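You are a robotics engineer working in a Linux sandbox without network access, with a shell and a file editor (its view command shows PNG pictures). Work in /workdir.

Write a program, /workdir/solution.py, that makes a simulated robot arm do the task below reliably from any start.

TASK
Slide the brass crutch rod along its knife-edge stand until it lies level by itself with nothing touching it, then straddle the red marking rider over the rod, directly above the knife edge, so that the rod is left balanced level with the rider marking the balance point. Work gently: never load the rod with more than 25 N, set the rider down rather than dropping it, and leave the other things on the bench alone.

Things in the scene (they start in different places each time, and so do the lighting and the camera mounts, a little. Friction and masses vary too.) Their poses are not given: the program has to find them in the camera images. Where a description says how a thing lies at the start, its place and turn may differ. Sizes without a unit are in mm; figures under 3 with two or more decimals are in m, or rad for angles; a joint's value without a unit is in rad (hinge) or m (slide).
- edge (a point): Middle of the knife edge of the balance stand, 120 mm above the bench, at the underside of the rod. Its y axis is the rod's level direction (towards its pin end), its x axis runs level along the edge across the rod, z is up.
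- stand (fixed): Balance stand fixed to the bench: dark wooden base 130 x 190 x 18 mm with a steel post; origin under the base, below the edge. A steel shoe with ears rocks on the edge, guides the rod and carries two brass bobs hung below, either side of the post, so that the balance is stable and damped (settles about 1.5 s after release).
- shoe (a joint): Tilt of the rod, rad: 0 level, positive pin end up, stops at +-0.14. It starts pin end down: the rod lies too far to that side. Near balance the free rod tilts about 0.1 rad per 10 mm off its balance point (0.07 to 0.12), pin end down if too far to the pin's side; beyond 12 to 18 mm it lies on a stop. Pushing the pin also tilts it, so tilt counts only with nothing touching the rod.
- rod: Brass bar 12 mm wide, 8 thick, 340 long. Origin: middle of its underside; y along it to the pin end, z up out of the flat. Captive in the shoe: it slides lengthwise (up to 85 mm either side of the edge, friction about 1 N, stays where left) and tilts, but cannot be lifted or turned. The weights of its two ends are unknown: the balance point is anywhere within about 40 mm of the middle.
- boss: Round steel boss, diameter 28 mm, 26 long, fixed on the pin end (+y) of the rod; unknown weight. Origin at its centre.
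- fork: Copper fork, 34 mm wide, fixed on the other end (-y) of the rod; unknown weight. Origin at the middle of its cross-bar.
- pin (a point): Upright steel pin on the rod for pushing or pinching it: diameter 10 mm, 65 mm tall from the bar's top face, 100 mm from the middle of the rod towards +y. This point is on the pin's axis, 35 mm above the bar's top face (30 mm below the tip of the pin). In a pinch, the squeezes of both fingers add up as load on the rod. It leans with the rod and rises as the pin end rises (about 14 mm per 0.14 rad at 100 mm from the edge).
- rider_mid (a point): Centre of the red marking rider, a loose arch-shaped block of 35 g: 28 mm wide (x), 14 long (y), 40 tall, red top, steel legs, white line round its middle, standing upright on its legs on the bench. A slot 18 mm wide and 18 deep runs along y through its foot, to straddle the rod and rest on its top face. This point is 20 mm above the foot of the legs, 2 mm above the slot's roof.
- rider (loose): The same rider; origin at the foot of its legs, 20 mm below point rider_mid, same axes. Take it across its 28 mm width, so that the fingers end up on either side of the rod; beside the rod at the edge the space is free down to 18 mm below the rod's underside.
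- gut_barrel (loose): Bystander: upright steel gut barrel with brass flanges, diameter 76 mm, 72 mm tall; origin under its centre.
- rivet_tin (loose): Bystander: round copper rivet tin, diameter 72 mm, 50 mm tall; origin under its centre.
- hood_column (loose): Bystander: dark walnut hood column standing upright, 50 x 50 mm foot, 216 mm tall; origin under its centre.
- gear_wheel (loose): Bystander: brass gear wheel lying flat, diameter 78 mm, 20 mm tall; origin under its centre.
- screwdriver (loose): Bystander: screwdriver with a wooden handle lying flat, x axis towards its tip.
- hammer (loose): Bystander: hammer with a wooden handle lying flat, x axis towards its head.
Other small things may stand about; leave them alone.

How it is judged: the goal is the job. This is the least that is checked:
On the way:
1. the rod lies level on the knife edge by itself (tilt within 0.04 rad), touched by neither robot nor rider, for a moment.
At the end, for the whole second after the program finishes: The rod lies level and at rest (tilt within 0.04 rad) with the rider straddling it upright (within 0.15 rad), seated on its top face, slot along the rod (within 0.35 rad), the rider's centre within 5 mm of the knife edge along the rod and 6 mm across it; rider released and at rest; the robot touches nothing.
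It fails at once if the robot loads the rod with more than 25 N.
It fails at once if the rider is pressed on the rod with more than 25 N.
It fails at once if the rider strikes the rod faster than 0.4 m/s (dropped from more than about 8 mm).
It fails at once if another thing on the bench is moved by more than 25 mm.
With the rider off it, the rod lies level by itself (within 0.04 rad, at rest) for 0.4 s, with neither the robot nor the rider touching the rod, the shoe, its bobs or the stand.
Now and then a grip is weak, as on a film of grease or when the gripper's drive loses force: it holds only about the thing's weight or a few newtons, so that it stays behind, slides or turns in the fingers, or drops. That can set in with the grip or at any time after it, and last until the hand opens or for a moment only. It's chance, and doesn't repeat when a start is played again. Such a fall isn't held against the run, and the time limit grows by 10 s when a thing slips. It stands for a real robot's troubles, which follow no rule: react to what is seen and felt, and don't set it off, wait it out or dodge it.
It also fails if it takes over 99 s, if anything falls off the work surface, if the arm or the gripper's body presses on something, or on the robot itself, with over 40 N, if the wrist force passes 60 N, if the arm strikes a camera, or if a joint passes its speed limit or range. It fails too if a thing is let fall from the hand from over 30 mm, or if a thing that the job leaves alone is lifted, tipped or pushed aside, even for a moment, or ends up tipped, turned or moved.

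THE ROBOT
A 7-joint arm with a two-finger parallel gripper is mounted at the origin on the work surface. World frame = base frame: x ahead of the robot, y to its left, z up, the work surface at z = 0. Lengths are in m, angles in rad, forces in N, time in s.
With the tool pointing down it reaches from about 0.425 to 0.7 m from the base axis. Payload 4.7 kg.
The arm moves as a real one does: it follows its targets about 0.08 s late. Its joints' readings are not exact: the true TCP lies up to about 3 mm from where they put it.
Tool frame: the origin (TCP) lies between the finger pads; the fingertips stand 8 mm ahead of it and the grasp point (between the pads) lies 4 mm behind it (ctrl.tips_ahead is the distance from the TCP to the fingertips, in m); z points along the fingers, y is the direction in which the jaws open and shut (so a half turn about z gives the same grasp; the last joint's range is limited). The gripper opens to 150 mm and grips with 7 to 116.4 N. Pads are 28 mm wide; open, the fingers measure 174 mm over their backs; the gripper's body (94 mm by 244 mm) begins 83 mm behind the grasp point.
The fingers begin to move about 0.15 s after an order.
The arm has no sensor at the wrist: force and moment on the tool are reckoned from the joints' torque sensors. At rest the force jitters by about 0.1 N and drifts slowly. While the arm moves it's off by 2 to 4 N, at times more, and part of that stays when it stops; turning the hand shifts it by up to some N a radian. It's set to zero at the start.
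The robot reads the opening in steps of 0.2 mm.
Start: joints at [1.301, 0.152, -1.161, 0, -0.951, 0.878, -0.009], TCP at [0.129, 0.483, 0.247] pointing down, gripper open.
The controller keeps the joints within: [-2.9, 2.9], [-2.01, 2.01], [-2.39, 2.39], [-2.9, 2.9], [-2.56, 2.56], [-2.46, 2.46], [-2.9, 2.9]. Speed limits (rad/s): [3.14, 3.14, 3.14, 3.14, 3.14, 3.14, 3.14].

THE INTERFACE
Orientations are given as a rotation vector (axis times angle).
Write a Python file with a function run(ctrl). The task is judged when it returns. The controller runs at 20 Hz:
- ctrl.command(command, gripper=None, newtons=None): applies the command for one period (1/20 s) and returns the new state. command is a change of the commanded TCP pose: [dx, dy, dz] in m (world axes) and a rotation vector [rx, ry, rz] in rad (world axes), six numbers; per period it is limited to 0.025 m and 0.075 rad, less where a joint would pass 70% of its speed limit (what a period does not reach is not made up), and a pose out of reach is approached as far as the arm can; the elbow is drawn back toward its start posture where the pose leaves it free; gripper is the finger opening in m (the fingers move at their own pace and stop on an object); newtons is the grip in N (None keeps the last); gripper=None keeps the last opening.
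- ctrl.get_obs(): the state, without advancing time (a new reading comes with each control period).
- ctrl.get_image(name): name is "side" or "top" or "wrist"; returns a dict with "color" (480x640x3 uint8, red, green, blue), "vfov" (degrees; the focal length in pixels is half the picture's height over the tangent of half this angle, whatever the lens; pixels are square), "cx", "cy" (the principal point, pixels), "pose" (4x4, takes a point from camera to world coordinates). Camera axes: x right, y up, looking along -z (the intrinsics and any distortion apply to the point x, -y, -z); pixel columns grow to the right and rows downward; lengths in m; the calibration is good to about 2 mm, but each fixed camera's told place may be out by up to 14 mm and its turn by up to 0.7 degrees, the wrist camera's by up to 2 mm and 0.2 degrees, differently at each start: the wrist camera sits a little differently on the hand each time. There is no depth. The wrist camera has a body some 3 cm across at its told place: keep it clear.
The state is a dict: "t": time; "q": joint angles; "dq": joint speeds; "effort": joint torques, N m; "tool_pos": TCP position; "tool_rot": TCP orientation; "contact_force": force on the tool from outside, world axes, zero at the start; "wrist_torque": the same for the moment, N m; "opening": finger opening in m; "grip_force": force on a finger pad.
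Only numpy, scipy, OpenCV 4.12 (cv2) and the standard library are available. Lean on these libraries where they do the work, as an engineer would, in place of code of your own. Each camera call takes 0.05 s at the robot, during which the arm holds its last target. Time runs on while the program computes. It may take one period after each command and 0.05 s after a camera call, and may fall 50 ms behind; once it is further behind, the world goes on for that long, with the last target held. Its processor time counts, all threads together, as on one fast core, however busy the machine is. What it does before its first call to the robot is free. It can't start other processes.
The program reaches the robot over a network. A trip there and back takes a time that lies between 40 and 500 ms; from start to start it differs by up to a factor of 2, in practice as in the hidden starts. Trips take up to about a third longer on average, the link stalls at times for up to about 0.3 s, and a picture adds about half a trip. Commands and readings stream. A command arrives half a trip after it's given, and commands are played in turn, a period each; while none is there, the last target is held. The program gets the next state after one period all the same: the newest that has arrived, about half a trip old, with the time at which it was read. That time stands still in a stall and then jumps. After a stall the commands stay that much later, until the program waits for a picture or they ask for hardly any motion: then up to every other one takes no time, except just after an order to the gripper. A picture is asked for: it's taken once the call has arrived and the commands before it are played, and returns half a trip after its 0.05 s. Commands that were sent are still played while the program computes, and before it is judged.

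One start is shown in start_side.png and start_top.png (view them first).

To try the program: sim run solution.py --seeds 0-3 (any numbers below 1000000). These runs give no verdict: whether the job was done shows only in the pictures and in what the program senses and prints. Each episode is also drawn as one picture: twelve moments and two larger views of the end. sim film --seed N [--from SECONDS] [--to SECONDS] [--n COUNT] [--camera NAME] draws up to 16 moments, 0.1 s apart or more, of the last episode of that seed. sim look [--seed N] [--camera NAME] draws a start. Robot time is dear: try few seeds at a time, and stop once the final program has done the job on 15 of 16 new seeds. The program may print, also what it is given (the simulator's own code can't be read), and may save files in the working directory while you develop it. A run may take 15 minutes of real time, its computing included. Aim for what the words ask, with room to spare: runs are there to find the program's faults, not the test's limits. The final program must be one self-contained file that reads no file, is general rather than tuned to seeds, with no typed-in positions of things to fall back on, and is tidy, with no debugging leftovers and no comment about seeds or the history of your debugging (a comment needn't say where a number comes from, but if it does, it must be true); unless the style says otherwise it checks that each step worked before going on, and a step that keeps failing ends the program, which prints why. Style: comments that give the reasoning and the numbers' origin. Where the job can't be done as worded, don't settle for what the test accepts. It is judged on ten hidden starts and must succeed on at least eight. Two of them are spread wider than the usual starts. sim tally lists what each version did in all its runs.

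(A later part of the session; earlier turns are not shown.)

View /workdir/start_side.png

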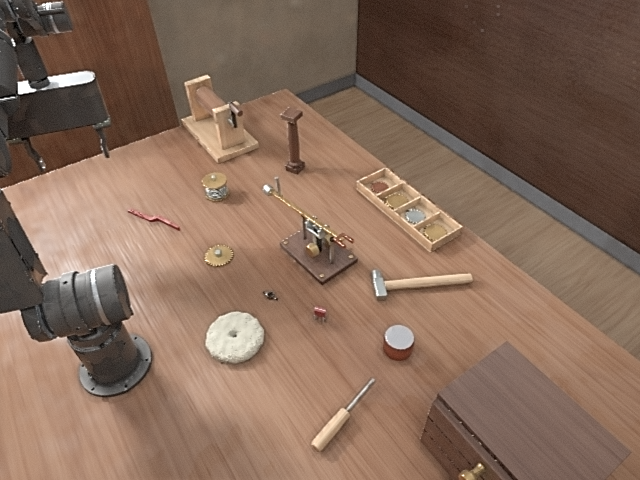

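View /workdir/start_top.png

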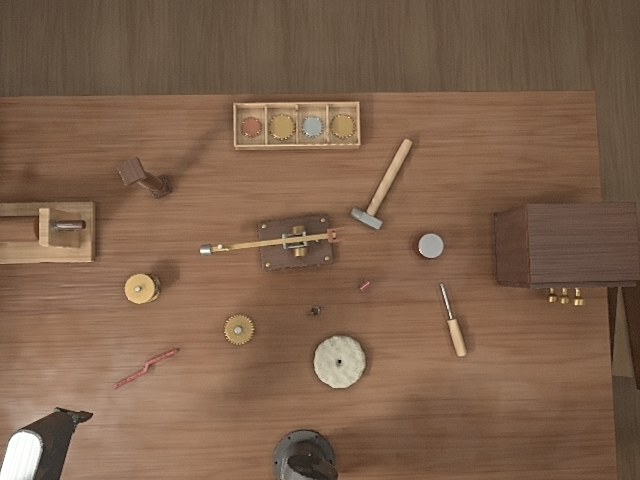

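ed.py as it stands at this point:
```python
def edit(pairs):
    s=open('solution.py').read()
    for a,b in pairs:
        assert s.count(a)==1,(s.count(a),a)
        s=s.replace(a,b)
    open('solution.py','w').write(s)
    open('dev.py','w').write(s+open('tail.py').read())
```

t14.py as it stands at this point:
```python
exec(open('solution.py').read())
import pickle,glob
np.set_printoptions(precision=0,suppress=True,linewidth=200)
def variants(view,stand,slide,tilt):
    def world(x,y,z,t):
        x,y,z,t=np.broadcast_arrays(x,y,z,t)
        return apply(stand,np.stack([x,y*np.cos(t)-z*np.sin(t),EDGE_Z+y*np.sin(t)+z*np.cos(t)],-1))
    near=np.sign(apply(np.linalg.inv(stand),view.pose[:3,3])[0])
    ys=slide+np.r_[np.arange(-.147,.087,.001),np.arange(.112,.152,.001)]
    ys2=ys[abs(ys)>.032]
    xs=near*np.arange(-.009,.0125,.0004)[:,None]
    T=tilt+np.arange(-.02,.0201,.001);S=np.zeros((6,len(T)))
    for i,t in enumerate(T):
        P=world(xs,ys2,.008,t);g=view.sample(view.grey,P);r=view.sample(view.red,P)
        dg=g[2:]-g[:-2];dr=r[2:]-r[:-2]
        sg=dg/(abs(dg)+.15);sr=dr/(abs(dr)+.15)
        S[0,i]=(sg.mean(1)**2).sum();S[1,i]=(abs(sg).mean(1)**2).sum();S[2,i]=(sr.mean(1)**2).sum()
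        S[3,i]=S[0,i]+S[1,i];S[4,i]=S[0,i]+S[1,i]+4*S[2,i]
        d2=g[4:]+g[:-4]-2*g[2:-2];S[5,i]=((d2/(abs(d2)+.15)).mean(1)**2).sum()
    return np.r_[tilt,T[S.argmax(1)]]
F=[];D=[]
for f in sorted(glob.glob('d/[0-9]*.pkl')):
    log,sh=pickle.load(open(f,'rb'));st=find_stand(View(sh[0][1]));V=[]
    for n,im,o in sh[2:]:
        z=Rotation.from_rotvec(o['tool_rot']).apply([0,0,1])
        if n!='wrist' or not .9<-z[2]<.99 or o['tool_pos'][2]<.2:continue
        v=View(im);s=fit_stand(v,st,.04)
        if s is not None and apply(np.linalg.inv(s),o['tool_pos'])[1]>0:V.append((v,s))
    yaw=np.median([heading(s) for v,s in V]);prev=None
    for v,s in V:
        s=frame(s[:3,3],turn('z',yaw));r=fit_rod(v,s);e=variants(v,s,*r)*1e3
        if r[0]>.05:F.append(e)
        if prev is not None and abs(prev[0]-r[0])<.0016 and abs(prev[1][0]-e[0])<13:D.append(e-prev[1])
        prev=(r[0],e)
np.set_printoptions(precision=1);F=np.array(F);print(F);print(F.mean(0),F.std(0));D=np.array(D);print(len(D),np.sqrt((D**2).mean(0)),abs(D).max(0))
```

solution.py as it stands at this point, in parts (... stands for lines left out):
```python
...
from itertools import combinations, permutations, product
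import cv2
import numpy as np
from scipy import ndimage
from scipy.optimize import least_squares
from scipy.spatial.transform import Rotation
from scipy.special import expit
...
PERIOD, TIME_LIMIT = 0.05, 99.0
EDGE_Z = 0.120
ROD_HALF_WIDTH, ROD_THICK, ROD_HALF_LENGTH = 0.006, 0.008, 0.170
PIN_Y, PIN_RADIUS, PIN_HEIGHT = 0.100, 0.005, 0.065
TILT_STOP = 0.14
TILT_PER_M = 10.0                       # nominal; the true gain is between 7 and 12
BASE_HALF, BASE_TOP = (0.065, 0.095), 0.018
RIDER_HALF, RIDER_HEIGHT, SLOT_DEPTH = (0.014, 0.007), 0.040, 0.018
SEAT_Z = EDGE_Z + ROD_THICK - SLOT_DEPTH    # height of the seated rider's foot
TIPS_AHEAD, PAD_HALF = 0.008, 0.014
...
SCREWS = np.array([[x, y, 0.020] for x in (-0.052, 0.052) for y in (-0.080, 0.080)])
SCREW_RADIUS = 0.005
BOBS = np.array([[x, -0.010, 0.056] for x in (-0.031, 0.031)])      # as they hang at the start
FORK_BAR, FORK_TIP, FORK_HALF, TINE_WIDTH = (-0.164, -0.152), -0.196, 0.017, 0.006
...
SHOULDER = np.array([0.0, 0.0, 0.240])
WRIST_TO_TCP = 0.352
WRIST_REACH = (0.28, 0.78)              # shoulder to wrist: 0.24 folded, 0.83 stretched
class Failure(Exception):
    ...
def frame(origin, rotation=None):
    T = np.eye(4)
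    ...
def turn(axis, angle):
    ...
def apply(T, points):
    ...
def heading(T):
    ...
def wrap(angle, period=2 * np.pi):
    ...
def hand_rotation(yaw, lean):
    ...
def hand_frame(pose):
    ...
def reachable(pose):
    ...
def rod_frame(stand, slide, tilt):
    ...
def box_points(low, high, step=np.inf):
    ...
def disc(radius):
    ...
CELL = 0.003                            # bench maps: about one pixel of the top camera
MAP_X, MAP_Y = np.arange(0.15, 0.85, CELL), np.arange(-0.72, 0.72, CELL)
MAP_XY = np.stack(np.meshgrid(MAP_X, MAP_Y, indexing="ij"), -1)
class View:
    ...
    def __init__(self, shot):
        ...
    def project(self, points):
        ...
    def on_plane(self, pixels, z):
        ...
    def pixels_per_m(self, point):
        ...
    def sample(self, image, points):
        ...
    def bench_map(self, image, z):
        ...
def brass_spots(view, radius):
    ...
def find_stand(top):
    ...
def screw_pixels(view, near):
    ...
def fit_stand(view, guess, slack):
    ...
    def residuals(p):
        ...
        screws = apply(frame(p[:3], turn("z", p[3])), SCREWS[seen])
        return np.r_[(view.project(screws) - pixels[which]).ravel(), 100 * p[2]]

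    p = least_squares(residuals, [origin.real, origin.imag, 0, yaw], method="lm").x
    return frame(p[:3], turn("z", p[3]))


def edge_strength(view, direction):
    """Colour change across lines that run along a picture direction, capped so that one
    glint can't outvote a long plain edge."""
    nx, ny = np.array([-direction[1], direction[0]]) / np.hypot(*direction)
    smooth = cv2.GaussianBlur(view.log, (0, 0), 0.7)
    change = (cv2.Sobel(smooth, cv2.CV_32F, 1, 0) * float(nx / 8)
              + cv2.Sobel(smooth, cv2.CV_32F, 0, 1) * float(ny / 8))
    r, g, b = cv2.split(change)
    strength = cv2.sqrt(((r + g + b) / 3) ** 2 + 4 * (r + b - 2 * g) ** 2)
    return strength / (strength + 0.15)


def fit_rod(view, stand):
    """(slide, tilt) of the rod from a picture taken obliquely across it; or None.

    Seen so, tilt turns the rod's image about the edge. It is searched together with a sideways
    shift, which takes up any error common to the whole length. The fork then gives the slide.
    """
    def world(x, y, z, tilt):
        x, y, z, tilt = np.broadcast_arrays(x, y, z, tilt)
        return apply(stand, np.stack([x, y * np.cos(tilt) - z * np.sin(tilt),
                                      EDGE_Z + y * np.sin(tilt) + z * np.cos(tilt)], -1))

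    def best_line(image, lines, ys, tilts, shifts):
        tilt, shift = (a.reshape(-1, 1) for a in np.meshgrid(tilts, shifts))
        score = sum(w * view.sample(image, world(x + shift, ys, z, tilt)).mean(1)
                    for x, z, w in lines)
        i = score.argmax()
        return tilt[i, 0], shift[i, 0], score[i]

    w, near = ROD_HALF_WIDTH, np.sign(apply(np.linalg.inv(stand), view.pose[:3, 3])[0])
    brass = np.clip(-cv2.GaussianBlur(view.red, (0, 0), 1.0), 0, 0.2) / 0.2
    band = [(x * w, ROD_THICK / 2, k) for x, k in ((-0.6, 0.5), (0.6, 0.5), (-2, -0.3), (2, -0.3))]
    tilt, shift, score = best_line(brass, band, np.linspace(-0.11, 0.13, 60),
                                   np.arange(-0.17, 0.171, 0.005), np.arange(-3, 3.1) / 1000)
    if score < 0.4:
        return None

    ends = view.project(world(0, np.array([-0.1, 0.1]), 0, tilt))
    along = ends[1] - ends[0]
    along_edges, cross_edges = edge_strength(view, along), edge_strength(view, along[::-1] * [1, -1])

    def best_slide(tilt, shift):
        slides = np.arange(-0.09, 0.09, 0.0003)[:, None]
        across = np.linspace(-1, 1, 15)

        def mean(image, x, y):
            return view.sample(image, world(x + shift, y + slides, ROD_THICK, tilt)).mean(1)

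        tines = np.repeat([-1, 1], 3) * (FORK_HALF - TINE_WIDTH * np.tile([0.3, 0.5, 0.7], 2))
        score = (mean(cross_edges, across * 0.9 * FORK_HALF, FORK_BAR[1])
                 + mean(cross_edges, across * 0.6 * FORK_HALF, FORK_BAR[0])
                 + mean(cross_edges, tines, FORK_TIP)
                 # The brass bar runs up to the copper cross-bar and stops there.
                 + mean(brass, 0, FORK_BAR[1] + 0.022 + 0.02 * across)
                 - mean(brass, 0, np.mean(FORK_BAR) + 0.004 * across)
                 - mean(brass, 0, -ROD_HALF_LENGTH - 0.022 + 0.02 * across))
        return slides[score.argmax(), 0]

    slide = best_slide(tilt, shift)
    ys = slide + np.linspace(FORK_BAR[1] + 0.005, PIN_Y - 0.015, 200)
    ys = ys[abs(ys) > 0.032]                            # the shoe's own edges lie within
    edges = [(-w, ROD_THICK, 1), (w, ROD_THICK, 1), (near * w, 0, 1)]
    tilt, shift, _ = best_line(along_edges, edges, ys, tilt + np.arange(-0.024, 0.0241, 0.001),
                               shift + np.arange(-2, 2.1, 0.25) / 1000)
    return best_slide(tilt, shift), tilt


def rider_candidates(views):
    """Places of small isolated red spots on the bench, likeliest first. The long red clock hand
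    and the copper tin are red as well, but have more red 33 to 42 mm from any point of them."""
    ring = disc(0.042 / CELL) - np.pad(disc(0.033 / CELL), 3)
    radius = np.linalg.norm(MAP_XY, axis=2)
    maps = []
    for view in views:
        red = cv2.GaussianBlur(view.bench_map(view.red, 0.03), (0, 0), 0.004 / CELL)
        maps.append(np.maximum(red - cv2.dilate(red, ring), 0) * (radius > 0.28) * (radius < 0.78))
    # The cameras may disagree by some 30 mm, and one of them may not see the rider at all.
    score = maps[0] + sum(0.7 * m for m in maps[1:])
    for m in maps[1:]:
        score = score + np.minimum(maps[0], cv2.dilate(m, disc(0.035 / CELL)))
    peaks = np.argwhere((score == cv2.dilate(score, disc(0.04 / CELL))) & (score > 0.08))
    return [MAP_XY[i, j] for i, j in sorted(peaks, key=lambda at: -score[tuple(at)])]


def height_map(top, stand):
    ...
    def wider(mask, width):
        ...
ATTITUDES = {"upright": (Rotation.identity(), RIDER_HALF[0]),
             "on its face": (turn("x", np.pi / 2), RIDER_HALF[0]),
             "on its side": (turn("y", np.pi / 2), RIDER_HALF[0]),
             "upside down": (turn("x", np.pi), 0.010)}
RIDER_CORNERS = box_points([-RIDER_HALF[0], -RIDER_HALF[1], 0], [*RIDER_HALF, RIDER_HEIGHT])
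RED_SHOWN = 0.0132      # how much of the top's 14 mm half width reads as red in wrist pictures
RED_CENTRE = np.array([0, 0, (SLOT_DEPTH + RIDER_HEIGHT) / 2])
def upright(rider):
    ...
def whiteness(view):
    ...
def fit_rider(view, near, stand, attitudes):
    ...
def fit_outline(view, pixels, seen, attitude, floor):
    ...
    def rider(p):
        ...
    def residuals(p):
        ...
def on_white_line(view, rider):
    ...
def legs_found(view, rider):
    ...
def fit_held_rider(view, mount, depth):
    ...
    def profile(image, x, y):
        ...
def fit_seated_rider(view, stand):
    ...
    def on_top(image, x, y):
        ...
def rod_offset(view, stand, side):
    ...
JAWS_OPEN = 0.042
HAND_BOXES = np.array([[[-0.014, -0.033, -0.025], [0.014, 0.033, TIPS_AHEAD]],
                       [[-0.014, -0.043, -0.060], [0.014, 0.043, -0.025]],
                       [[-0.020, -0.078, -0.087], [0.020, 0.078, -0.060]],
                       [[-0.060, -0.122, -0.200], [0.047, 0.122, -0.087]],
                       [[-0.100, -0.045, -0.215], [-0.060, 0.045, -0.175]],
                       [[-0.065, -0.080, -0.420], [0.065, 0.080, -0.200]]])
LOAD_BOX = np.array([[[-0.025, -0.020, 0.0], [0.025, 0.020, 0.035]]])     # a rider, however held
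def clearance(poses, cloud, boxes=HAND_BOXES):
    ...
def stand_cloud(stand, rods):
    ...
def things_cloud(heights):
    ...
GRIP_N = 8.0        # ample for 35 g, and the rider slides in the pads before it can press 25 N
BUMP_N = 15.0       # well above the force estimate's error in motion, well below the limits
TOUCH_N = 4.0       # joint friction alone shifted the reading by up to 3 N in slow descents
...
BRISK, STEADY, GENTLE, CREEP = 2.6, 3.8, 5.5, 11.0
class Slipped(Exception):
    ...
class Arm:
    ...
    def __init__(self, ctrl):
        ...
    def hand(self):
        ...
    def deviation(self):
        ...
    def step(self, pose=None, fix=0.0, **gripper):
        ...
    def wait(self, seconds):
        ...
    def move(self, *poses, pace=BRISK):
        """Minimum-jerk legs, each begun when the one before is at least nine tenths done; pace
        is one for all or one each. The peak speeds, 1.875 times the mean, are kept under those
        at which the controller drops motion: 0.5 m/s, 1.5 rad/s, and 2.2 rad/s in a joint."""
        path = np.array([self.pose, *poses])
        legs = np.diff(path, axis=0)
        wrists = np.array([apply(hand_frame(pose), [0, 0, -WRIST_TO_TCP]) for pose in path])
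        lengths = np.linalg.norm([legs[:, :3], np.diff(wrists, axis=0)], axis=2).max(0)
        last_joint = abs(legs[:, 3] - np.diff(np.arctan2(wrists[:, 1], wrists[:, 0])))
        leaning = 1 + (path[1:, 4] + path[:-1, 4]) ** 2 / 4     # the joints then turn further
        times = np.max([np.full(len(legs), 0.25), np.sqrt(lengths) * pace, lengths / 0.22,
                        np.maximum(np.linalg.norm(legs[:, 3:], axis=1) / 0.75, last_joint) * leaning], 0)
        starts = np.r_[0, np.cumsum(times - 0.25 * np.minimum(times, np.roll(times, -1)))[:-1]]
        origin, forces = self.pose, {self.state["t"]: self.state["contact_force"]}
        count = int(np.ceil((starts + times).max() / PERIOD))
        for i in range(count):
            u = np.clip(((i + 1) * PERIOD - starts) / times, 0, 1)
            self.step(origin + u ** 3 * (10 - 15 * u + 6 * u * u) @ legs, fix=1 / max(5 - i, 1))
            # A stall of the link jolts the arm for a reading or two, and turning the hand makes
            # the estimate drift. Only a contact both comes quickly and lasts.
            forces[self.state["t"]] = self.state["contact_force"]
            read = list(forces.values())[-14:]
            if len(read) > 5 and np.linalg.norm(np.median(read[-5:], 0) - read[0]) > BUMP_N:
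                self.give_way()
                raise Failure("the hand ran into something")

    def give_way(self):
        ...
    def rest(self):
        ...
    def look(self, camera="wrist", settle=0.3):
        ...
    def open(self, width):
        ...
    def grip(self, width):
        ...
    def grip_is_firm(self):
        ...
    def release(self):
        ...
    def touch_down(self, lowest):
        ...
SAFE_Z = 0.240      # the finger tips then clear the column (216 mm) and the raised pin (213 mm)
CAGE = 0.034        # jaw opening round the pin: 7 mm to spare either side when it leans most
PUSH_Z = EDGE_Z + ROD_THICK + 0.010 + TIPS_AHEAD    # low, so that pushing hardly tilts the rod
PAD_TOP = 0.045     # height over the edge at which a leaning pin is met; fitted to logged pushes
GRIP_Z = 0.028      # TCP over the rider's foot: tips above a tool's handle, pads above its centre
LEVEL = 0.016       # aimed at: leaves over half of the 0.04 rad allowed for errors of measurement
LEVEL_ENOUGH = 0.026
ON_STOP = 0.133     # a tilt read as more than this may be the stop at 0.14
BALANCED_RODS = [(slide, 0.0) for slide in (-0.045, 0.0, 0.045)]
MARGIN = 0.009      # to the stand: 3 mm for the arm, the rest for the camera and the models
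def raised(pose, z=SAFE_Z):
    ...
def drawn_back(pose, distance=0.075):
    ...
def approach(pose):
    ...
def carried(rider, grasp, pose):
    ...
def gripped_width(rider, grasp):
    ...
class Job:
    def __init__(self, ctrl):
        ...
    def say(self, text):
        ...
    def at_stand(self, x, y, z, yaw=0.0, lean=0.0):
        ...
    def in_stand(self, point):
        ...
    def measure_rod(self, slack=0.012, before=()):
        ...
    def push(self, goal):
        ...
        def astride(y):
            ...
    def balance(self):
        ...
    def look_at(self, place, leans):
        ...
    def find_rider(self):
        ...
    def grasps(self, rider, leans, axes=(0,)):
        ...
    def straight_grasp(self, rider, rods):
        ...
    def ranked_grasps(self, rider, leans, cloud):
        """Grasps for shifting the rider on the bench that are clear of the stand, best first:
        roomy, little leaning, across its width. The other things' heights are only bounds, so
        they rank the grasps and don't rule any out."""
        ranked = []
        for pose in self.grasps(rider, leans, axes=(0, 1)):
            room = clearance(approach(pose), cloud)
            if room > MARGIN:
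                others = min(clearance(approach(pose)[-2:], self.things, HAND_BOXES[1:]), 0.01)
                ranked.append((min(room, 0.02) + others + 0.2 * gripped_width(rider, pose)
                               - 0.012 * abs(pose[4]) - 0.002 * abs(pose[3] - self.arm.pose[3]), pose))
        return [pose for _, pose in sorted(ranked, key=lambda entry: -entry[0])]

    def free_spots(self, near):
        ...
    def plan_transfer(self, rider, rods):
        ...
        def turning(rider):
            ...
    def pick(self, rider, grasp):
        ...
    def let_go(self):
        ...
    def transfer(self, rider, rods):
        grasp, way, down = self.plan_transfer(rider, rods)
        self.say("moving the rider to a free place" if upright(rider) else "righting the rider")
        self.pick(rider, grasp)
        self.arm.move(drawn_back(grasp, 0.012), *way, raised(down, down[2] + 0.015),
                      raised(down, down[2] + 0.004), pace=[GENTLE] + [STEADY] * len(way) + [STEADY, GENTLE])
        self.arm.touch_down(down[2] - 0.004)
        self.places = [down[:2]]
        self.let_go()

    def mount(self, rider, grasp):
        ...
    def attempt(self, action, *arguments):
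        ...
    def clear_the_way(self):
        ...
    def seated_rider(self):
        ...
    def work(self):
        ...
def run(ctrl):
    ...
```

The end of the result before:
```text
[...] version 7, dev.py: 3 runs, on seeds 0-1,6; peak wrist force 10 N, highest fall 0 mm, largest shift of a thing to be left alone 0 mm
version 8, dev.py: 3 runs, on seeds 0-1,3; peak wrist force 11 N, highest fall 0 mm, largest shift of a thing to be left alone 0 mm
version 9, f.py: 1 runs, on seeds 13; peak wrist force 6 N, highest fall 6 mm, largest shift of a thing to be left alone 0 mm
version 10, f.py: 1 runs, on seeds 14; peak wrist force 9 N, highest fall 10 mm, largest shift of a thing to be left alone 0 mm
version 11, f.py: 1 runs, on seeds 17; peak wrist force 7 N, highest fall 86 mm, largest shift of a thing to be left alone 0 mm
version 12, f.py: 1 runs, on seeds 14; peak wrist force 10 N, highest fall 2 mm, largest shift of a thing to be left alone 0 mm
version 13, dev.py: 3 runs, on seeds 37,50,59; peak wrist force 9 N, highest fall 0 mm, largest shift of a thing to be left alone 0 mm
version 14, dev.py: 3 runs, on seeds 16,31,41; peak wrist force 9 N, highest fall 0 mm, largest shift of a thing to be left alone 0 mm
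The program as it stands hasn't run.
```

```bash
cd /workdir && cat -n solution.py | sed -n 781,866p; cat -n solution.py | sed -n '1098,$p'
```

```text
   781	    # ---- the rod
   782	
   783	    def measure_rod(self, slack=0.012, before=()):
   784	        """Look across the rod from the safe height, and update stand, slide and tilt.
   785	
   786	        Tilt can't be seen from straight above, so the camera leans over by 20 to 27 degrees:
   787	        from the far side if the arm reaches that far, else from the near side. Either way the
   788	        whole rod and at least two screws show above the hand. Leaving the rod by the poses in
   789	        before and getting here takes over 2 s, more than the balance needs to settle.
   790	        """
   791	        # Turned by 0.12 rad, the rod's edges cross many pixel rows and can't lock on to one.
   792	        poses = [self.at_stand(x, self.slide + 0.06, SAFE_Z, 0.12, lean)
   793	                 for x, lean in ((0.0, 0.32), (-0.14, -0.3), (-0.11, -0.2))]
   794	        for pose in filter(reachable, poses):
   795	            self.arm.move(*before, pose, pace=([GENTLE, STEADY][:len(before)] + [BRISK]))
   796	            self.view, before = self.arm.look(settle=0.4), ()
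   797	            stand = fit_stand(self.view, self.stand, slack)
   798	            if stand is None:
   799	                continue
   800	            # An error in the stand's turn reads as twice as much tilt, so all looks are pooled.
   801	            self.stand_yaws.append(wrap(heading(stand) - heading(self.stand)) + heading(self.stand))
   802	            stand = frame(stand[:3, 3], turn("z", np.median(self.stand_yaws)))
   803	            rod = fit_rod(self.view, stand)
   804	            if rod:
   805	                self.stand, (self.slide, self.tilt) = stand, rod
   806	                self.say(f"rod at {self.slide * 1000:+.1f} mm, tilt {self.tilt:+.3f} rad")
   807	                return
   808	        raise Failure("the wrist camera can't make out the stand and the rod")
   809	
   810	    def push(self, goal):
   811	        """Slide the rod to goal with one of the open fingers, let it settle, and measure it."""
   812	        way = np.sign(goal - self.slide)
   813	        pin = self.in_stand(apply(rod_frame(self.stand, self.slide, self.tilt), [0, PIN_Y, PAD_TOP]))
   814	        # The pin leans towards the pushing finger and meets the top of its pad, where friction
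   815	        # keeps it leaning, so its foot runs ahead. In logged pushes the lean was kept up to the
   816	        # 0.08 rad at which a rising rod meets the finger tips, and fell to 0.025 in long pushes.
   817	        lean = abs(min(self.tilt, 0.08)) if abs(goal - self.slide) < 0.04 else 0.025
   818	        end = PIN_Y + goal - self.push_error + way * (CAGE / 2 - PIN_RADIUS - lean * PAD_TOP)
   819	        trust = 1.0 if abs(self.tilt) < ON_STOP else 0.5
   820	        # At the end of its reach the arm draws its wrist in; the pads still face along the rod.
   821	        drawn_in = not all(reachable(self.at_stand(0, y, SAFE_Z)) for y in (pin[1], end))
   822	
   823	        def astride(y):
   824	            return self.at_stand(0, y, PUSH_Z, lean=-0.2 * drawn_in)
   825	
   826	        self.arm.open(CAGE)
   827	        self.arm.move(raised(astride(pin[1])))
   828	        self.arm.rest()
   829	        self.arm.move(astride(pin[1]), pace=STEADY)
   830	        self.arm.move(astride(end), pace=CREEP)         # the rod would keep any overshoot
   831	        self.arm.wait(0.1)
   832	        self.slide, clear = goal, astride(end - way * 0.008)
   833	        self.measure_rod(before=[clear, raised(clear)])
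   834	        # What is left is mainly the wrist camera's offset, the same for both ways. A rod that came
   835	        # from a stop and still leans that way kept an unknown lean, and teaches nothing.
   836	        if trust == 1 or way * self.tilt < 0.05:
   837	            self.push_error = np.clip(self.push_error + trust * (self.slide - goal), -0.004, 0.004)
   838	
   839	    def balance(self):
   840	        """Push until the free rod lies level.
   841	
   842	        Off the stops, the tilt gives the distance to the balance point. On a stop it only says
   843	        that the point is at least 12 mm further on, and the range left for it is halved.
   844	        """
   845	        low, high, gain, last = -0.042, 0.042, TILT_PER_M, None
   846	        for tries in range(9):
   847	            if abs(self.tilt) < (LEVEL if tries < 4 else LEVEL_ENOUGH):
   848	                seen = self.tilt
   849	                self.measure_rod()                      # a swinging rod would read differently
   850	                if abs(self.tilt - seen) < 0.008 and abs(self.tilt) < LEVEL_ENOUGH:
   851	                    return
   852	                continue
   853	            if abs(self.tilt) < ON_STOP:
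   854	                if last and abs(self.slide - last[0]) > 0.004:
   855	                    gain = np.clip((last[1] - self.tilt) / (self.slide - last[0]), 7, 12)
   856	                goal, last = self.slide + self.tilt / gain, (self.slide, self.tilt)
   857	            elif self.tilt > 0:
   858	                low = max(low, self.slide + 0.012)
   859	                goal = max((low + high) / 2, self.slide + 0.014)
   860	            else:
   861	                high = min(high, self.slide - 0.012)
   862	                goal = min((low + high) / 2, self.slide - 0.014)
   863	            self.push(np.clip(goal, -0.055, 0.06))
   864	        raise Failure("the rod doesn't come to lie level")
   865	
   866	    # ---- finding the rider
  1098	
  1099	    def seated_rider(self):
  1100	        """If the rider was last near the edge: see that the rod is still level, and return the
  1101	        rider's frame if it sits on the rod. Otherwise None."""
  1102	        if np.linalg.norm(self.places[0] - self.stand[:2, 3]) > 0.05:
  1103	            return None
  1104	        self.measure_rod()
  1105	        if abs(self.tilt) > LEVEL_ENOUGH:
  1106	            self.balance()
  1107	        return fit_seated_rider(self.view, self.stand)
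  1108	
  1109	    def work(self):
  1110	        self.clear_the_way()
  1111	        self.balance()
  1112	        for _ in range(7):
  1113	            rider, rods = self.seated_rider(), [(self.slide, self.tilt)]
  1114	            if rider is not None:
  1115	                x, y, _ = self.in_stand(rider[:3, 3])
  1116	                skew = wrap(heading(rider) - heading(self.stand))
  1117	                self.say(f"rider {y * 1000:+.1f} mm along and {x * 1000:+.1f} mm across the rod, "
  1118	                         f"turned {skew:+.2f} rad")
  1119	                # Allowed are 5 mm, 6 mm and 0.35 rad; the rest is left for errors of measurement.
  1120	                # Setting it anew takes some 18 s; without that time, less room has to do.
  1121	                near = 0.0032 if self.arm.state["t"] < TIME_LIMIT - 20 else 0.0045
  1122	                if abs(y) < near and abs(x) < 0.005 and abs(skew) < 0.25:
  1123	                    self.say("done: the rod lies level with the rider above the edge")
  1124	                    return
  1125	                grasp = min((self.at_stand(0, y, SEAT_Z + GRIP_Z, yaw)
  1126	                             for yaw in (-np.pi / 2, np.pi / 2)), key=lambda pose: abs(pose[3]))
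  1127	            else:
  1128	                rider = self.find_rider()
  1129	                grasp = self.straight_grasp(rider, rods) if upright(rider) else None
  1130	            if grasp is None:
  1131	                self.attempt(self.transfer, rider, rods)
  1132	            else:
  1133	                self.attempt(self.mount, rider, grasp)
  1134	        raise Failure("the rider doesn't come to sit above the edge")
  1135	
  1136	
  1137	def run(ctrl):
  1138	    try:
  1139	        Job(ctrl).work()
  1140	    except Failure as why:
  1141	        print(f"giving up: {why}")
```

```bash
cd /workdir && cp solution.py keep14.py && python3 - <<'E'
from ed import edit
s=open('solution.py').read()
a=s.index('def fit_rod(view, stand):'); b=s.index('def rider_candidates(views):')
new='''def fit_rod(view, stand):
    """(slide, tilt) of the rod from a picture taken obliquely across it; or None.

    Seen so, tilt turns the rod's image about the edge. A band of brass gives it roughly, along
    with a sideways shift that takes up any error common to the whole length. The fork gives
    the slide, and the rod's long edges the exact tilt.
    """
    def world(x, y, z, tilt):
        x, y, z, tilt = np.broadcast_arrays(x, y, z, tilt)
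        return apply(stand, np.stack([x, y * np.cos(tilt) - z * np.sin(tilt),
                                      EDGE_Z + y * np.sin(tilt) + z * np.cos(tilt)], -1))

    brass = np.clip(-cv2.GaussianBlur(view.red, (0, 0), 1.0), 0, 0.2) / 0.2
    tilts, shifts = (a.reshape(-1, 1) for a in np.meshgrid(np.arange(-0.17, 0.171, 0.005),
                                                           np.arange(-3, 3.1) / 1000))
    ys = np.linspace(-0.11, 0.13, 60)
    band = sum(weight * view.sample(brass, world(x * ROD_HALF_WIDTH + shifts, ys, ROD_THICK / 2,
                                                 tilts)).mean(1)
               for x, weight in ((-0.6, 0.5), (0.6, 0.5), (-2, -0.3), (2, -0.3)))
    if band.max() < 0.4:                                # 1 is a perfect match
        return None
    tilt, shift = tilts[band.argmax(), 0], shifts[band.argmax(), 0]
    ends = view.project(world(0, np.array([-0.1, 0.1]), 0, tilt))
    cross_edges = edge_strength(view, ends[1] - ends[0])

    def best_slide(tilt):
        slides = np.arange(-0.09, 0.09, 0.0003)[:, None]
        across = np.linspace(-1, 1, 15)

        def mean(image, x, y):
            return view.sample(image, world(x + shift, y + slides, ROD_THICK, tilt)).mean(1)

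        tines = np.repeat([-1, 1], 3) * (FORK_HALF - TINE_WIDTH * np.tile([0.3, 0.5, 0.7], 2))
        score = (mean(cross_edges, across * 0.9 * FORK_HALF, FORK_BAR[1])
                 + mean(cross_edges, across * 0.6 * FORK_HALF, FORK_BAR[0])
                 + mean(cross_edges, tines, FORK_TIP)
                 # The brass bar runs up to the copper cross-bar and stops there.
                 + mean(brass, 0, FORK_BAR[1] + 0.022 + 0.02 * across)
                 - mean(brass, 0, np.mean(FORK_BAR) + 0.004 * across)
                 - mean(brass, 0, -ROD_HALF_LENGTH - 0.022 + 0.02 * across))
        return slides[score.argmax(), 0]

    # A strip over the bare bar and its near side, leaving out fork, pin, boss and shoe.
    ys = best_slide(tilt) + np.r_[-147:87, 112:152] / 1000
    ys = ys[abs(ys) > 0.032]
    near = np.sign(apply(np.linalg.inv(stand), view.pose[:3, 3])[0])
    xs = near * np.arange(-0.009, 0.0125, 0.0004)[:, None]

    def sharpness(tilt):
        """At the right tilt, every edge keeps its place in the strip all along the rod."""
        strip = world(xs, ys, ROD_THICK, tilt)
        profiles = np.array([view.sample(image, strip) for image in (view.grey, view.red)])
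        grey, red = capped(profiles[:, 2:] - profiles[:, :-2])
        return (grey.mean(1) ** 2 + abs(grey).mean(1) ** 2 + 4 * red.mean(1) ** 2).sum()

    tilt = max(tilt + np.arange(-0.026, 0.0261, 0.001), key=sharpness)
    return best_slide(tilt), tilt


'''
a2=s.index('def edge_strength(view, direction):')
new_edge='''def capped(change):
    """A colour change, capped so that one glint can't outvote a long plain edge."""
    return change / (abs(change) + 0.15)


def edge_strength(view, direction):
    """How fast the colour changes along a direction in the picture."""
    dx, dy = direction / np.hypot(*direction)
    smooth = cv2.GaussianBlur(view.log, (0, 0), 0.7)
    change = (cv2.Sobel(smooth, cv2.CV_32F, 1, 0) * float(dx / 8)
              + cv2.Sobel(smooth, cv2.CV_32F, 0, 1) * float(dy / 8))
    r, g, b = cv2.split(change)
    return capped(cv2.sqrt(((r + g + b) / 3) ** 2 + 4 * (r + b - 2 * g) ** 2))


'''
edit([(s[a2:b],new_edge+new),
('''            if abs(self.tilt) < ON_STOP:
                if last and''','''            # A tilt that points outside the range left for the balance point is a stop as well.
            possible = low - 0.006 < self.slide + self.tilt / gain < high + 0.006
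            if abs(self.tilt) < (ON_STOP if possible else 0.12):
                if last and''')])
E
cat > t15.py <<'E'
import pickle,glob,time,numpy as np
import keep14 as O, solution as N
from solution import *
np.set_printoptions(precision=1,suppress=True,linewidth=200)
F=[];D=[];T=[];A=[]
for f in sorted(glob.glob('d/[0-9]*.pkl')):
    log,sh=pickle.load(open(f,'rb'));st=find_stand(View(sh[0][1]));V=[]
    for n,im,o in sh[2:]:
        z=Rotation.from_rotvec(o['tool_rot']).apply([0,0,1])
        if n!='wrist' or not .9<-z[2]<.99 or o['tool_pos'][2]<.2:continue
        v=View(im);s=fit_stand(v,st,.04)
        if s is not None and apply(np.linalg.inv(s),o['tool_pos'])[1]>0:V.append((v,s))
    yaw=np.median([heading(s) for v,s in V]);prev=None
    for v,s in V:
        s=frame(s[:3,3],turn('z',yaw));t=time.process_time();r=N.fit_rod(v,s);T.append(time.process_time()-t);o=O.fit_rod(v,s)
        e=np.r_[o,r]*1e3;A.append(e)
        if r[0]>.05:F.append(e)
        if prev is not None and abs(prev[0]-e[0])<1.6 and abs(prev[1]-e[1])<13:D.append(e-prev)
        prev=e
F=np.array(F);A=np.array(A);print(F);print(F.mean(0),F.std(0));D=np.array(D);print(len(D),np.sqrt((D**2).mean(0)),abs(D).max(0));print(len(A),abs(A[:,:2]-A[:,2:]).max(0),np.mean(T))
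E
python3 t15.py
```

```text
[[  69.9 -146.    69.9 -142. ]
 [  57.6 -140.    57.3 -138. ]
 [  74.7 -143.    75.  -145. ]
 [  59.1 -142.    59.4 -144. ]
 [  59.1 -143.    59.1 -145. ]
 [  55.2 -141.    55.2 -142. ]
 [  55.2 -146.    55.2 -144. ]
 [  62.4 -140.    63.  -147. ]
 [  74.4 -129.    74.4 -131. ]
 [  58.2 -136.    58.5 -140. ]
 [  59.1 -141.    59.1 -140. ]
 [  69.9 -147.    69.9 -145. ]
 [  70.5 -134.    70.5 -136. ]
 [  61.5 -141.    61.8 -142. ]
 [  54.9 -140.    55.2 -139. ]
 [  79.5 -144.    79.5 -146. ]]
[  63.8 -140.8   63.9 -141.6] [7.8 4.5 7.8 4.1]
30 [0.5 3.9 0.4 2.3] [ 1.2 12.   1.2  8. ]
73 [0.6 7. ] 0.09779477561643828
```

```bash
cd /workdir && cat >> t15.py <<'E'
print(D[abs(D[:,3])>3])
E
python3 t15.py | tail -8; sed -i "s/open('solution.py')/open('keep14.py')/" t14.py; python3 t14.py
```

```text
 [  54.9 -140.    55.2 -139. ]
 [  79.5 -144.    79.5 -146. ]]
[  63.8 -140.8   63.9 -141.6] [7.8 4.5 7.8 4.1]
30 [0.5 3.9 0.4 2.3] [ 1.2 12.   1.2  8. ]
73 [0.6 7. ] 0.09715076901369858
[[ -0.3   4.   -0.6   5. ]
 [ -1.2  12.   -0.9   8. ]
 [  0.9 -10.    0.3  -7. ]]
[[-146. -141. -139. -142. -141. -141. -141.]
 [-140. -139. -137. -138. -138. -138. -138.]
 [-143. -146. -141. -144. -146. -146. -145.]
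 [-142. -145. -142. -144. -144. -144. -145.]
 [-143. -145. -143. -145. -144. -145. -144.]
 [-141. -142. -142. -144. -142. -142. -141.]
 [-146. -142. -141. -144. -142. -142. -142.]
 [-140. -148. -140. -148. -146. -147. -147.]
 [-129. -142. -135. -138. -140. -140. -139.]
 [-136. -142. -136. -138. -140. -140. -139.]
 [-141. -140. -140. -140. -140. -140. -140.]
 [-147. -144. -144. -146. -144. -144. -143.]
 [-134. -143. -143. -142. -143. -143. -144.]
 [-141. -142. -142. -142. -142. -142. -141.]
 [-140. -138. -139. -139. -139. -139. -138.]
 [-144. -156. -147. -154. -151. -151. -154.]]
[-140.8 -143.4 -140.7 -143.  -142.6 -142.7 -142.6] [4.5 4.1 3.  4.1 3.1 3.3 3.9]
30 [3.9 1.3 1.9 1.3 1.4 1.1 1.4] [12.  6.  5.  5.  6.  5.  6.]
```

```bash
cd /workdir && python3 - <<'E'
from ed import edit
edit([('''    tilt = max(tilt + np.arange(-0.026, 0.0261, 0.001), key=sharpness)
''','''    for step, count in ((0.004, 16), (0.0005, 6)):
        tilt = max(tilt + step * np.arange(-count, count + 1), key=sharpness)
''')])
E
sed 's/^    for step, count in/    print("band",round(tilt,3),end=" ")\n    for step, count in/; s/^    return best_slide(tilt), tilt/    print(round(tilt,4));return best_slide(tilt), tilt/' solution.py > tmpN.py; sed 's/solution as N/tmpN as N/' t15.py > t16.py; python3 t16.py | awk '/^band/{d=$2-$3; if(d<0)d=-d; if(d>0.012)print; next}{print}'
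```

```text
band -0.155 -0.1425
band -0.17 -0.1425
band -0.16 -0.1465
band 0.17 0.141
band 0.005 0.03
band -0.01 0.0115
band -0.01 0.0115
band -0.105 -0.1395
band 0.03 0.008
band 0.03 0.0075
band 0.025 0.006
band -0.165 -0.1405
band -0.075 -0.051
band -0.16 -0.145
band -0.11 -0.143
band 0.005 -0.014
band 0.02 -0.013
band 0.005 -0.013
band 0.015 -0.0135
band 0.005 -0.0135
band 0.155 0.1425
band -0.12 -0.1515
[[  69.9 -146.    69.6 -141.5]
 [  57.6 -140.    57.3 -138. ]
 [  74.7 -143.    75.  -145. ]
 [  59.1 -142.    59.4 -144.5]
 [  59.1 -143.    59.1 -144.5]
 [  55.2 -141.    55.2 -142.5]
 [  55.2 -146.    55.2 -142.5]
 [  62.4 -140.    62.7 -146.5]
 [  74.4 -129.    75.  -139.5]
 [  58.2 -136.    58.5 -140. ]
 [  59.1 -141.    59.1 -140.5]
 [  69.9 -147.    69.9 -145. ]
 [  70.5 -134.    70.8 -143. ]
 [  61.5 -141.    61.8 -142.5]
 [  54.9 -140.    55.2 -139. ]
 [  79.5 -144.    79.5 -151.5]]
[  63.8 -140.8   64.  -142.9] [7.8 4.5 7.8 3.2]
30 [0.5 3.9 0.3 1.2] [ 1.2 12.   0.6  5.5]
73 [ 1.2 10.5] 0.08862874394520545
[[-0.3  4.  -0.6  5.5]]
```

```bash
cd /workdir && python3 - <<'E'
from ed import edit
edit([('''            # A tilt that points outside the range left for the balance point is a stop as well.
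            possible = low - 0.006 < self.slide + self.tilt / gain < high + 0.006
            if abs(self.tilt) < (ON_STOP if possible else 0.12):
                if last and''','''            if abs(self.tilt) < ON_STOP:
                if last and'''),
('''    Seen so, tilt turns the rod's image about the edge. A band of brass gives it roughly, along
    with a sideways shift that takes up any error common to the whole length. The fork gives
    the slide, and the rod's long edges the exact tilt.''','''    Seen so, tilt turns the rod's image about the edge. A band of brass gives it to about
    0.04 rad, along with a sideways shift that takes up any error common to the whole length.
    The fork gives the slide, and the rod's long edges the exact tilt.''')])
E
awk 'length>100{print NR": "$0}' solution.py; python3 -m pyflakes solution.py; python3 - <<'E'
import re,ast
s=open('/workdir/solution.py').read()
t=ast.parse(s)
names=set()
for n in ast.walk(t):
    if isinstance(n,(ast.FunctionDef,ast.ClassDef)):names.add(n.name)
    if isinstance(n,ast.Name) and isinstance(n.ctx,ast.Store):names.add(n.id)
    if isinstance(n,ast.alias):names.add(n.asname or n.name)
    if isinstance(n,ast.Attribute) and isinstance(n.ctx,ast.Store):names.add(n.attr)
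print([n for n in names if len(re.findall(r'\b'+n+r'\b',s))<2])
E
```

```text
336:     free of edges. Furniture (over 170 mm wide, or dark wood over 70 mm) is taken to be as tall as the
461:         return view.sample(image, apply(hand, np.stack(np.broadcast_arrays(x, y, depth), -1))).mean(1)
514: # the wrist picture tell: finger tips, finger roots, their carriages, the body, the camera, the wrist.
624:                         np.maximum(np.linalg.norm(legs[:, 3:], axis=1) / 0.75, last_joint) * leaning], 0)
642:         for pose in np.linspace(self.pose, back, 2 + int(np.linalg.norm(back - self.pose) / 0.01))[1:]:
820:         pin = self.in_stand(apply(rod_frame(self.stand, self.slide, self.tilt), [0, PIN_Y, PAD_TOP]))
950:                                - 0.012 * abs(pose[4]) - 0.002 * abs(pose[3] - self.arm.pose[3]), pose))
1033:                       raised(down, down[2] + 0.004), pace=[GENTLE] + [STEADY] * len(way) + [STEADY, GENTLE])
['run']
```

```bash
cd /workdir && python3 - <<'E'
from ed import edit
edit([('''    free of edges. Furniture (over 170 mm wide, or dark wood over 70 mm) is taken to be as tall as the
    hood column, anything over 60 mm as tall as the gut barrel, and the rest as a tool's handle.
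''','''    free of edges. Furniture (over 170 mm wide, or dark wood over 70 mm) is taken to be as tall
    as the hood column, anything over 60 mm as tall as the gut barrel, and the rest as tall as a
    tool's handle.
'''),
('''        return view.sample(image, apply(hand, np.stack(np.broadcast_arrays(x, y, depth), -1))).mean(1)
''','''        points = np.stack(np.broadcast_arrays(x, y, depth), -1)
        return view.sample(image, apply(hand, points)).mean(1)
'''),
('''# the wrist picture tell: finger tips, finger roots, their carriages, the body, the camera, the wrist.''',
'''# the wrist picture tell: finger tips, finger roots, their carriages, body, camera and wrist.'''),
('''        times = np.max([np.full(len(legs), 0.25), np.sqrt(lengths) * pace, lengths / 0.22,
                        np.maximum(np.linalg.norm(legs[:, 3:], axis=1) / 0.75, last_joint) * leaning], 0)
''','''        turning = np.maximum(np.linalg.norm(legs[:, 3:], axis=1) / 0.75, last_joint) * leaning
        times = np.max([np.sqrt(lengths) * pace, lengths / 0.22, turning], 0).clip(min=0.25)
'''),
('''        for pose in np.linspace(self.pose, back, 2 + int(np.linalg.norm(back - self.pose) / 0.01))[1:]:
''','''        steps = 2 + int(np.linalg.norm(back - self.pose) / 0.01)
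        for pose in np.linspace(self.pose, back, steps)[1:]:
'''),
('''        pin = self.in_stand(apply(rod_frame(self.stand, self.slide, self.tilt), [0, PIN_Y, PAD_TOP]))
''','''        pin = apply(rod_frame(np.eye(4), self.slide, self.tilt), [0, PIN_Y, PAD_TOP])
'''),
('''                ranked.append((min(room, 0.02) + others + 0.2 * gripped_width(rider, pose)
                               - 0.012 * abs(pose[4]) - 0.002 * abs(pose[3] - self.arm.pose[3]), pose))
''','''                merit = (min(room, 0.02) + others + 0.2 * gripped_width(rider, pose)
                         - 0.012 * abs(pose[4]) - 0.002 * abs(pose[3] - self.arm.pose[3]))
                ranked.append((merit, pose))
'''),
('''        self.arm.move(drawn_back(grasp, 0.012), *way, raised(down, down[2] + 0.015),
                      raised(down, down[2] + 0.004), pace=[GENTLE] + [STEADY] * len(way) + [STEADY, GENTLE])
''','''        way.append(raised(down, down[2] + 0.015))
        self.arm.move(drawn_back(grasp, 0.012), *way, raised(down, down[2] + 0.004),
                      pace=[GENTLE] + [STEADY] * len(way) + [GENTLE])
''')])
E
awk 'length>100' solution.py; time sim run solution.py --seeds 100-103
```

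```text
seed 100: ran (44.46 s, 0.71 s of it while the program computed)
  peaks (forces smoothed over 0.04 s; joint_speed as a share of its limit): {'wrist_N': 9.41, 'joint_speed': 0.6}
  printed:
    [  3.9 s] rod at +79.2 mm, tilt -0.139 rad
    [ 13.6 s] rod at -2.1 mm, tilt +0.037 rad
    [ 21.1 s] rod at +1.8 mm, tilt -0.009 rad
    [ 22.0 s] rod at +2.1 mm, tilt -0.009 rad
    [ 34.0 s] rider at [-0.9 -0.1] mm in the hand, slid 0.0 mm
    [ 38.1 s] set down -0.4 mm from the expected height
    [ 43.0 s] rod at +2.4 mm, tilt -0.011 rad
    [ 43.0 s] rider +1.2 mm along and +1.0 mm across the rod, turned -0.00 rad
    [ 43.0 s] done: the rod lies level with the rider above the edge
seed 101: ran (75.4 s, 1.1 s of it while the program computed)
  peaks (forces smoothed over 0.04 s; joint_speed as a share of its limit): {'wrist_N': 9.76, 'joint_speed': 0.62}
  printed:
    [  3.9 s] rod at +60.9 mm, tilt -0.138 rad
    [  6.6 s] moving the rider to a free place
    [ 29.5 s] rod at +1.2 mm, tilt +0.140 rad
    [ 37.9 s] rod at +26.1 mm, tilt -0.079 rad
    [ 45.0 s] rod at +20.1 mm, tilt -0.019 rad
    [ 52.1 s] rod at +19.5 mm, tilt -0.017 rad
    [ 53.1 s] rod at +19.8 mm, tilt -0.017 rad
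    [ 65.6 s] rider at [ 0.3 -0.7] mm in the hand, slid 0.0 mm
    [ 69.4 s] set down -0.4 mm from the expected height
    [ 73.9 s] rod at +19.8 mm, tilt -0.017 rad
    [ 73.9 s] rider +1.2 mm along and +0.6 mm across the rod, turned +0.00 rad
    [ 73.9 s] done: the rod lies level with the rider above the edge
seed 102: ran (76.01 s, 1.07 s of it while the program computed)
  peaks (forces smoothed over 0.04 s; joint_speed as a share of its limit): {'wrist_N': 10.35, 'joint_speed': 0.54}
  printed:
    [  4.3 s] rod at +70.8 mm, tilt -0.136 rad
    [  6.9 s] moving the rider to a free place
    [ 30.9 s] rod at -0.0 mm, tilt +0.140 rad
    [ 39.3 s] rod at +26.4 mm, tilt -0.136 rad
    [ 46.7 s] rod at +11.7 mm, tilt +0.021 rad
    [ 53.7 s] rod at +15.3 mm, tilt -0.017 rad
    [ 54.6 s] rod at +15.3 mm, tilt -0.018 rad
    [ 65.8 s] rider at [-0.9 -0.7] mm in the hand, slid 0.0 mm
    [ 69.7 s] set down -0.5 mm from the expected height
    [ 74.5 s] rod at +15.3 mm, tilt -0.019 rad
    [ 74.5 s] rider +2.6 mm along and +1.0 mm across the rod, turned +0.00 rad
    [ 74.5 s] done: the rod lies level with the rider above the edge
seed 103: ran (51.26 s, 0.86 s of it while the program computed)
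  peaks (forces smoothed over 0.04 s; joint_speed as a share of its limit): {'wrist_N': 10.82, 'joint_speed': 0.46}
  printed:
    [  3.8 s] rod at +75.0 mm, tilt -0.142 rad
    [ 13.1 s] rod at -6.6 mm, tilt -0.050 rad
    [ 20.4 s] rod at -9.3 mm, tilt -0.022 rad
    [ 27.5 s] rod at -12.3 mm, tilt +0.007 rad
    [ 28.4 s] rod at -12.0 mm, tilt +0.006 rad
    [ 40.8 s] rider at [-0.9 -0.9] mm in the hand, slid 0.0 mm
    [ 45.0 s] set down -0.5 mm from the expected height
    [ 49.8 s] rod at -12.3 mm, tilt +0.006 rad
    [ 49.8 s] rider +0.8 mm along and +0.5 mm across the rod, turned +0.00 rad
    [ 49.8 s] done: the rod lies level with the rider above the edge
seed 100 drawn, picture: /workdir/pics/film_26_100.png
seed 101 drawn, picture: /workdir/pics/film_26_101.png
seed 102 drawn, picture: /workdir/pics/film_26_102.png
seed 103 drawn, picture: /workdir/pics/film_26_103.png
4 run

real	1m12.283s
user	0m0.020s
sys	0m0.015s
```

View /workdir/pics/film_26_102.png

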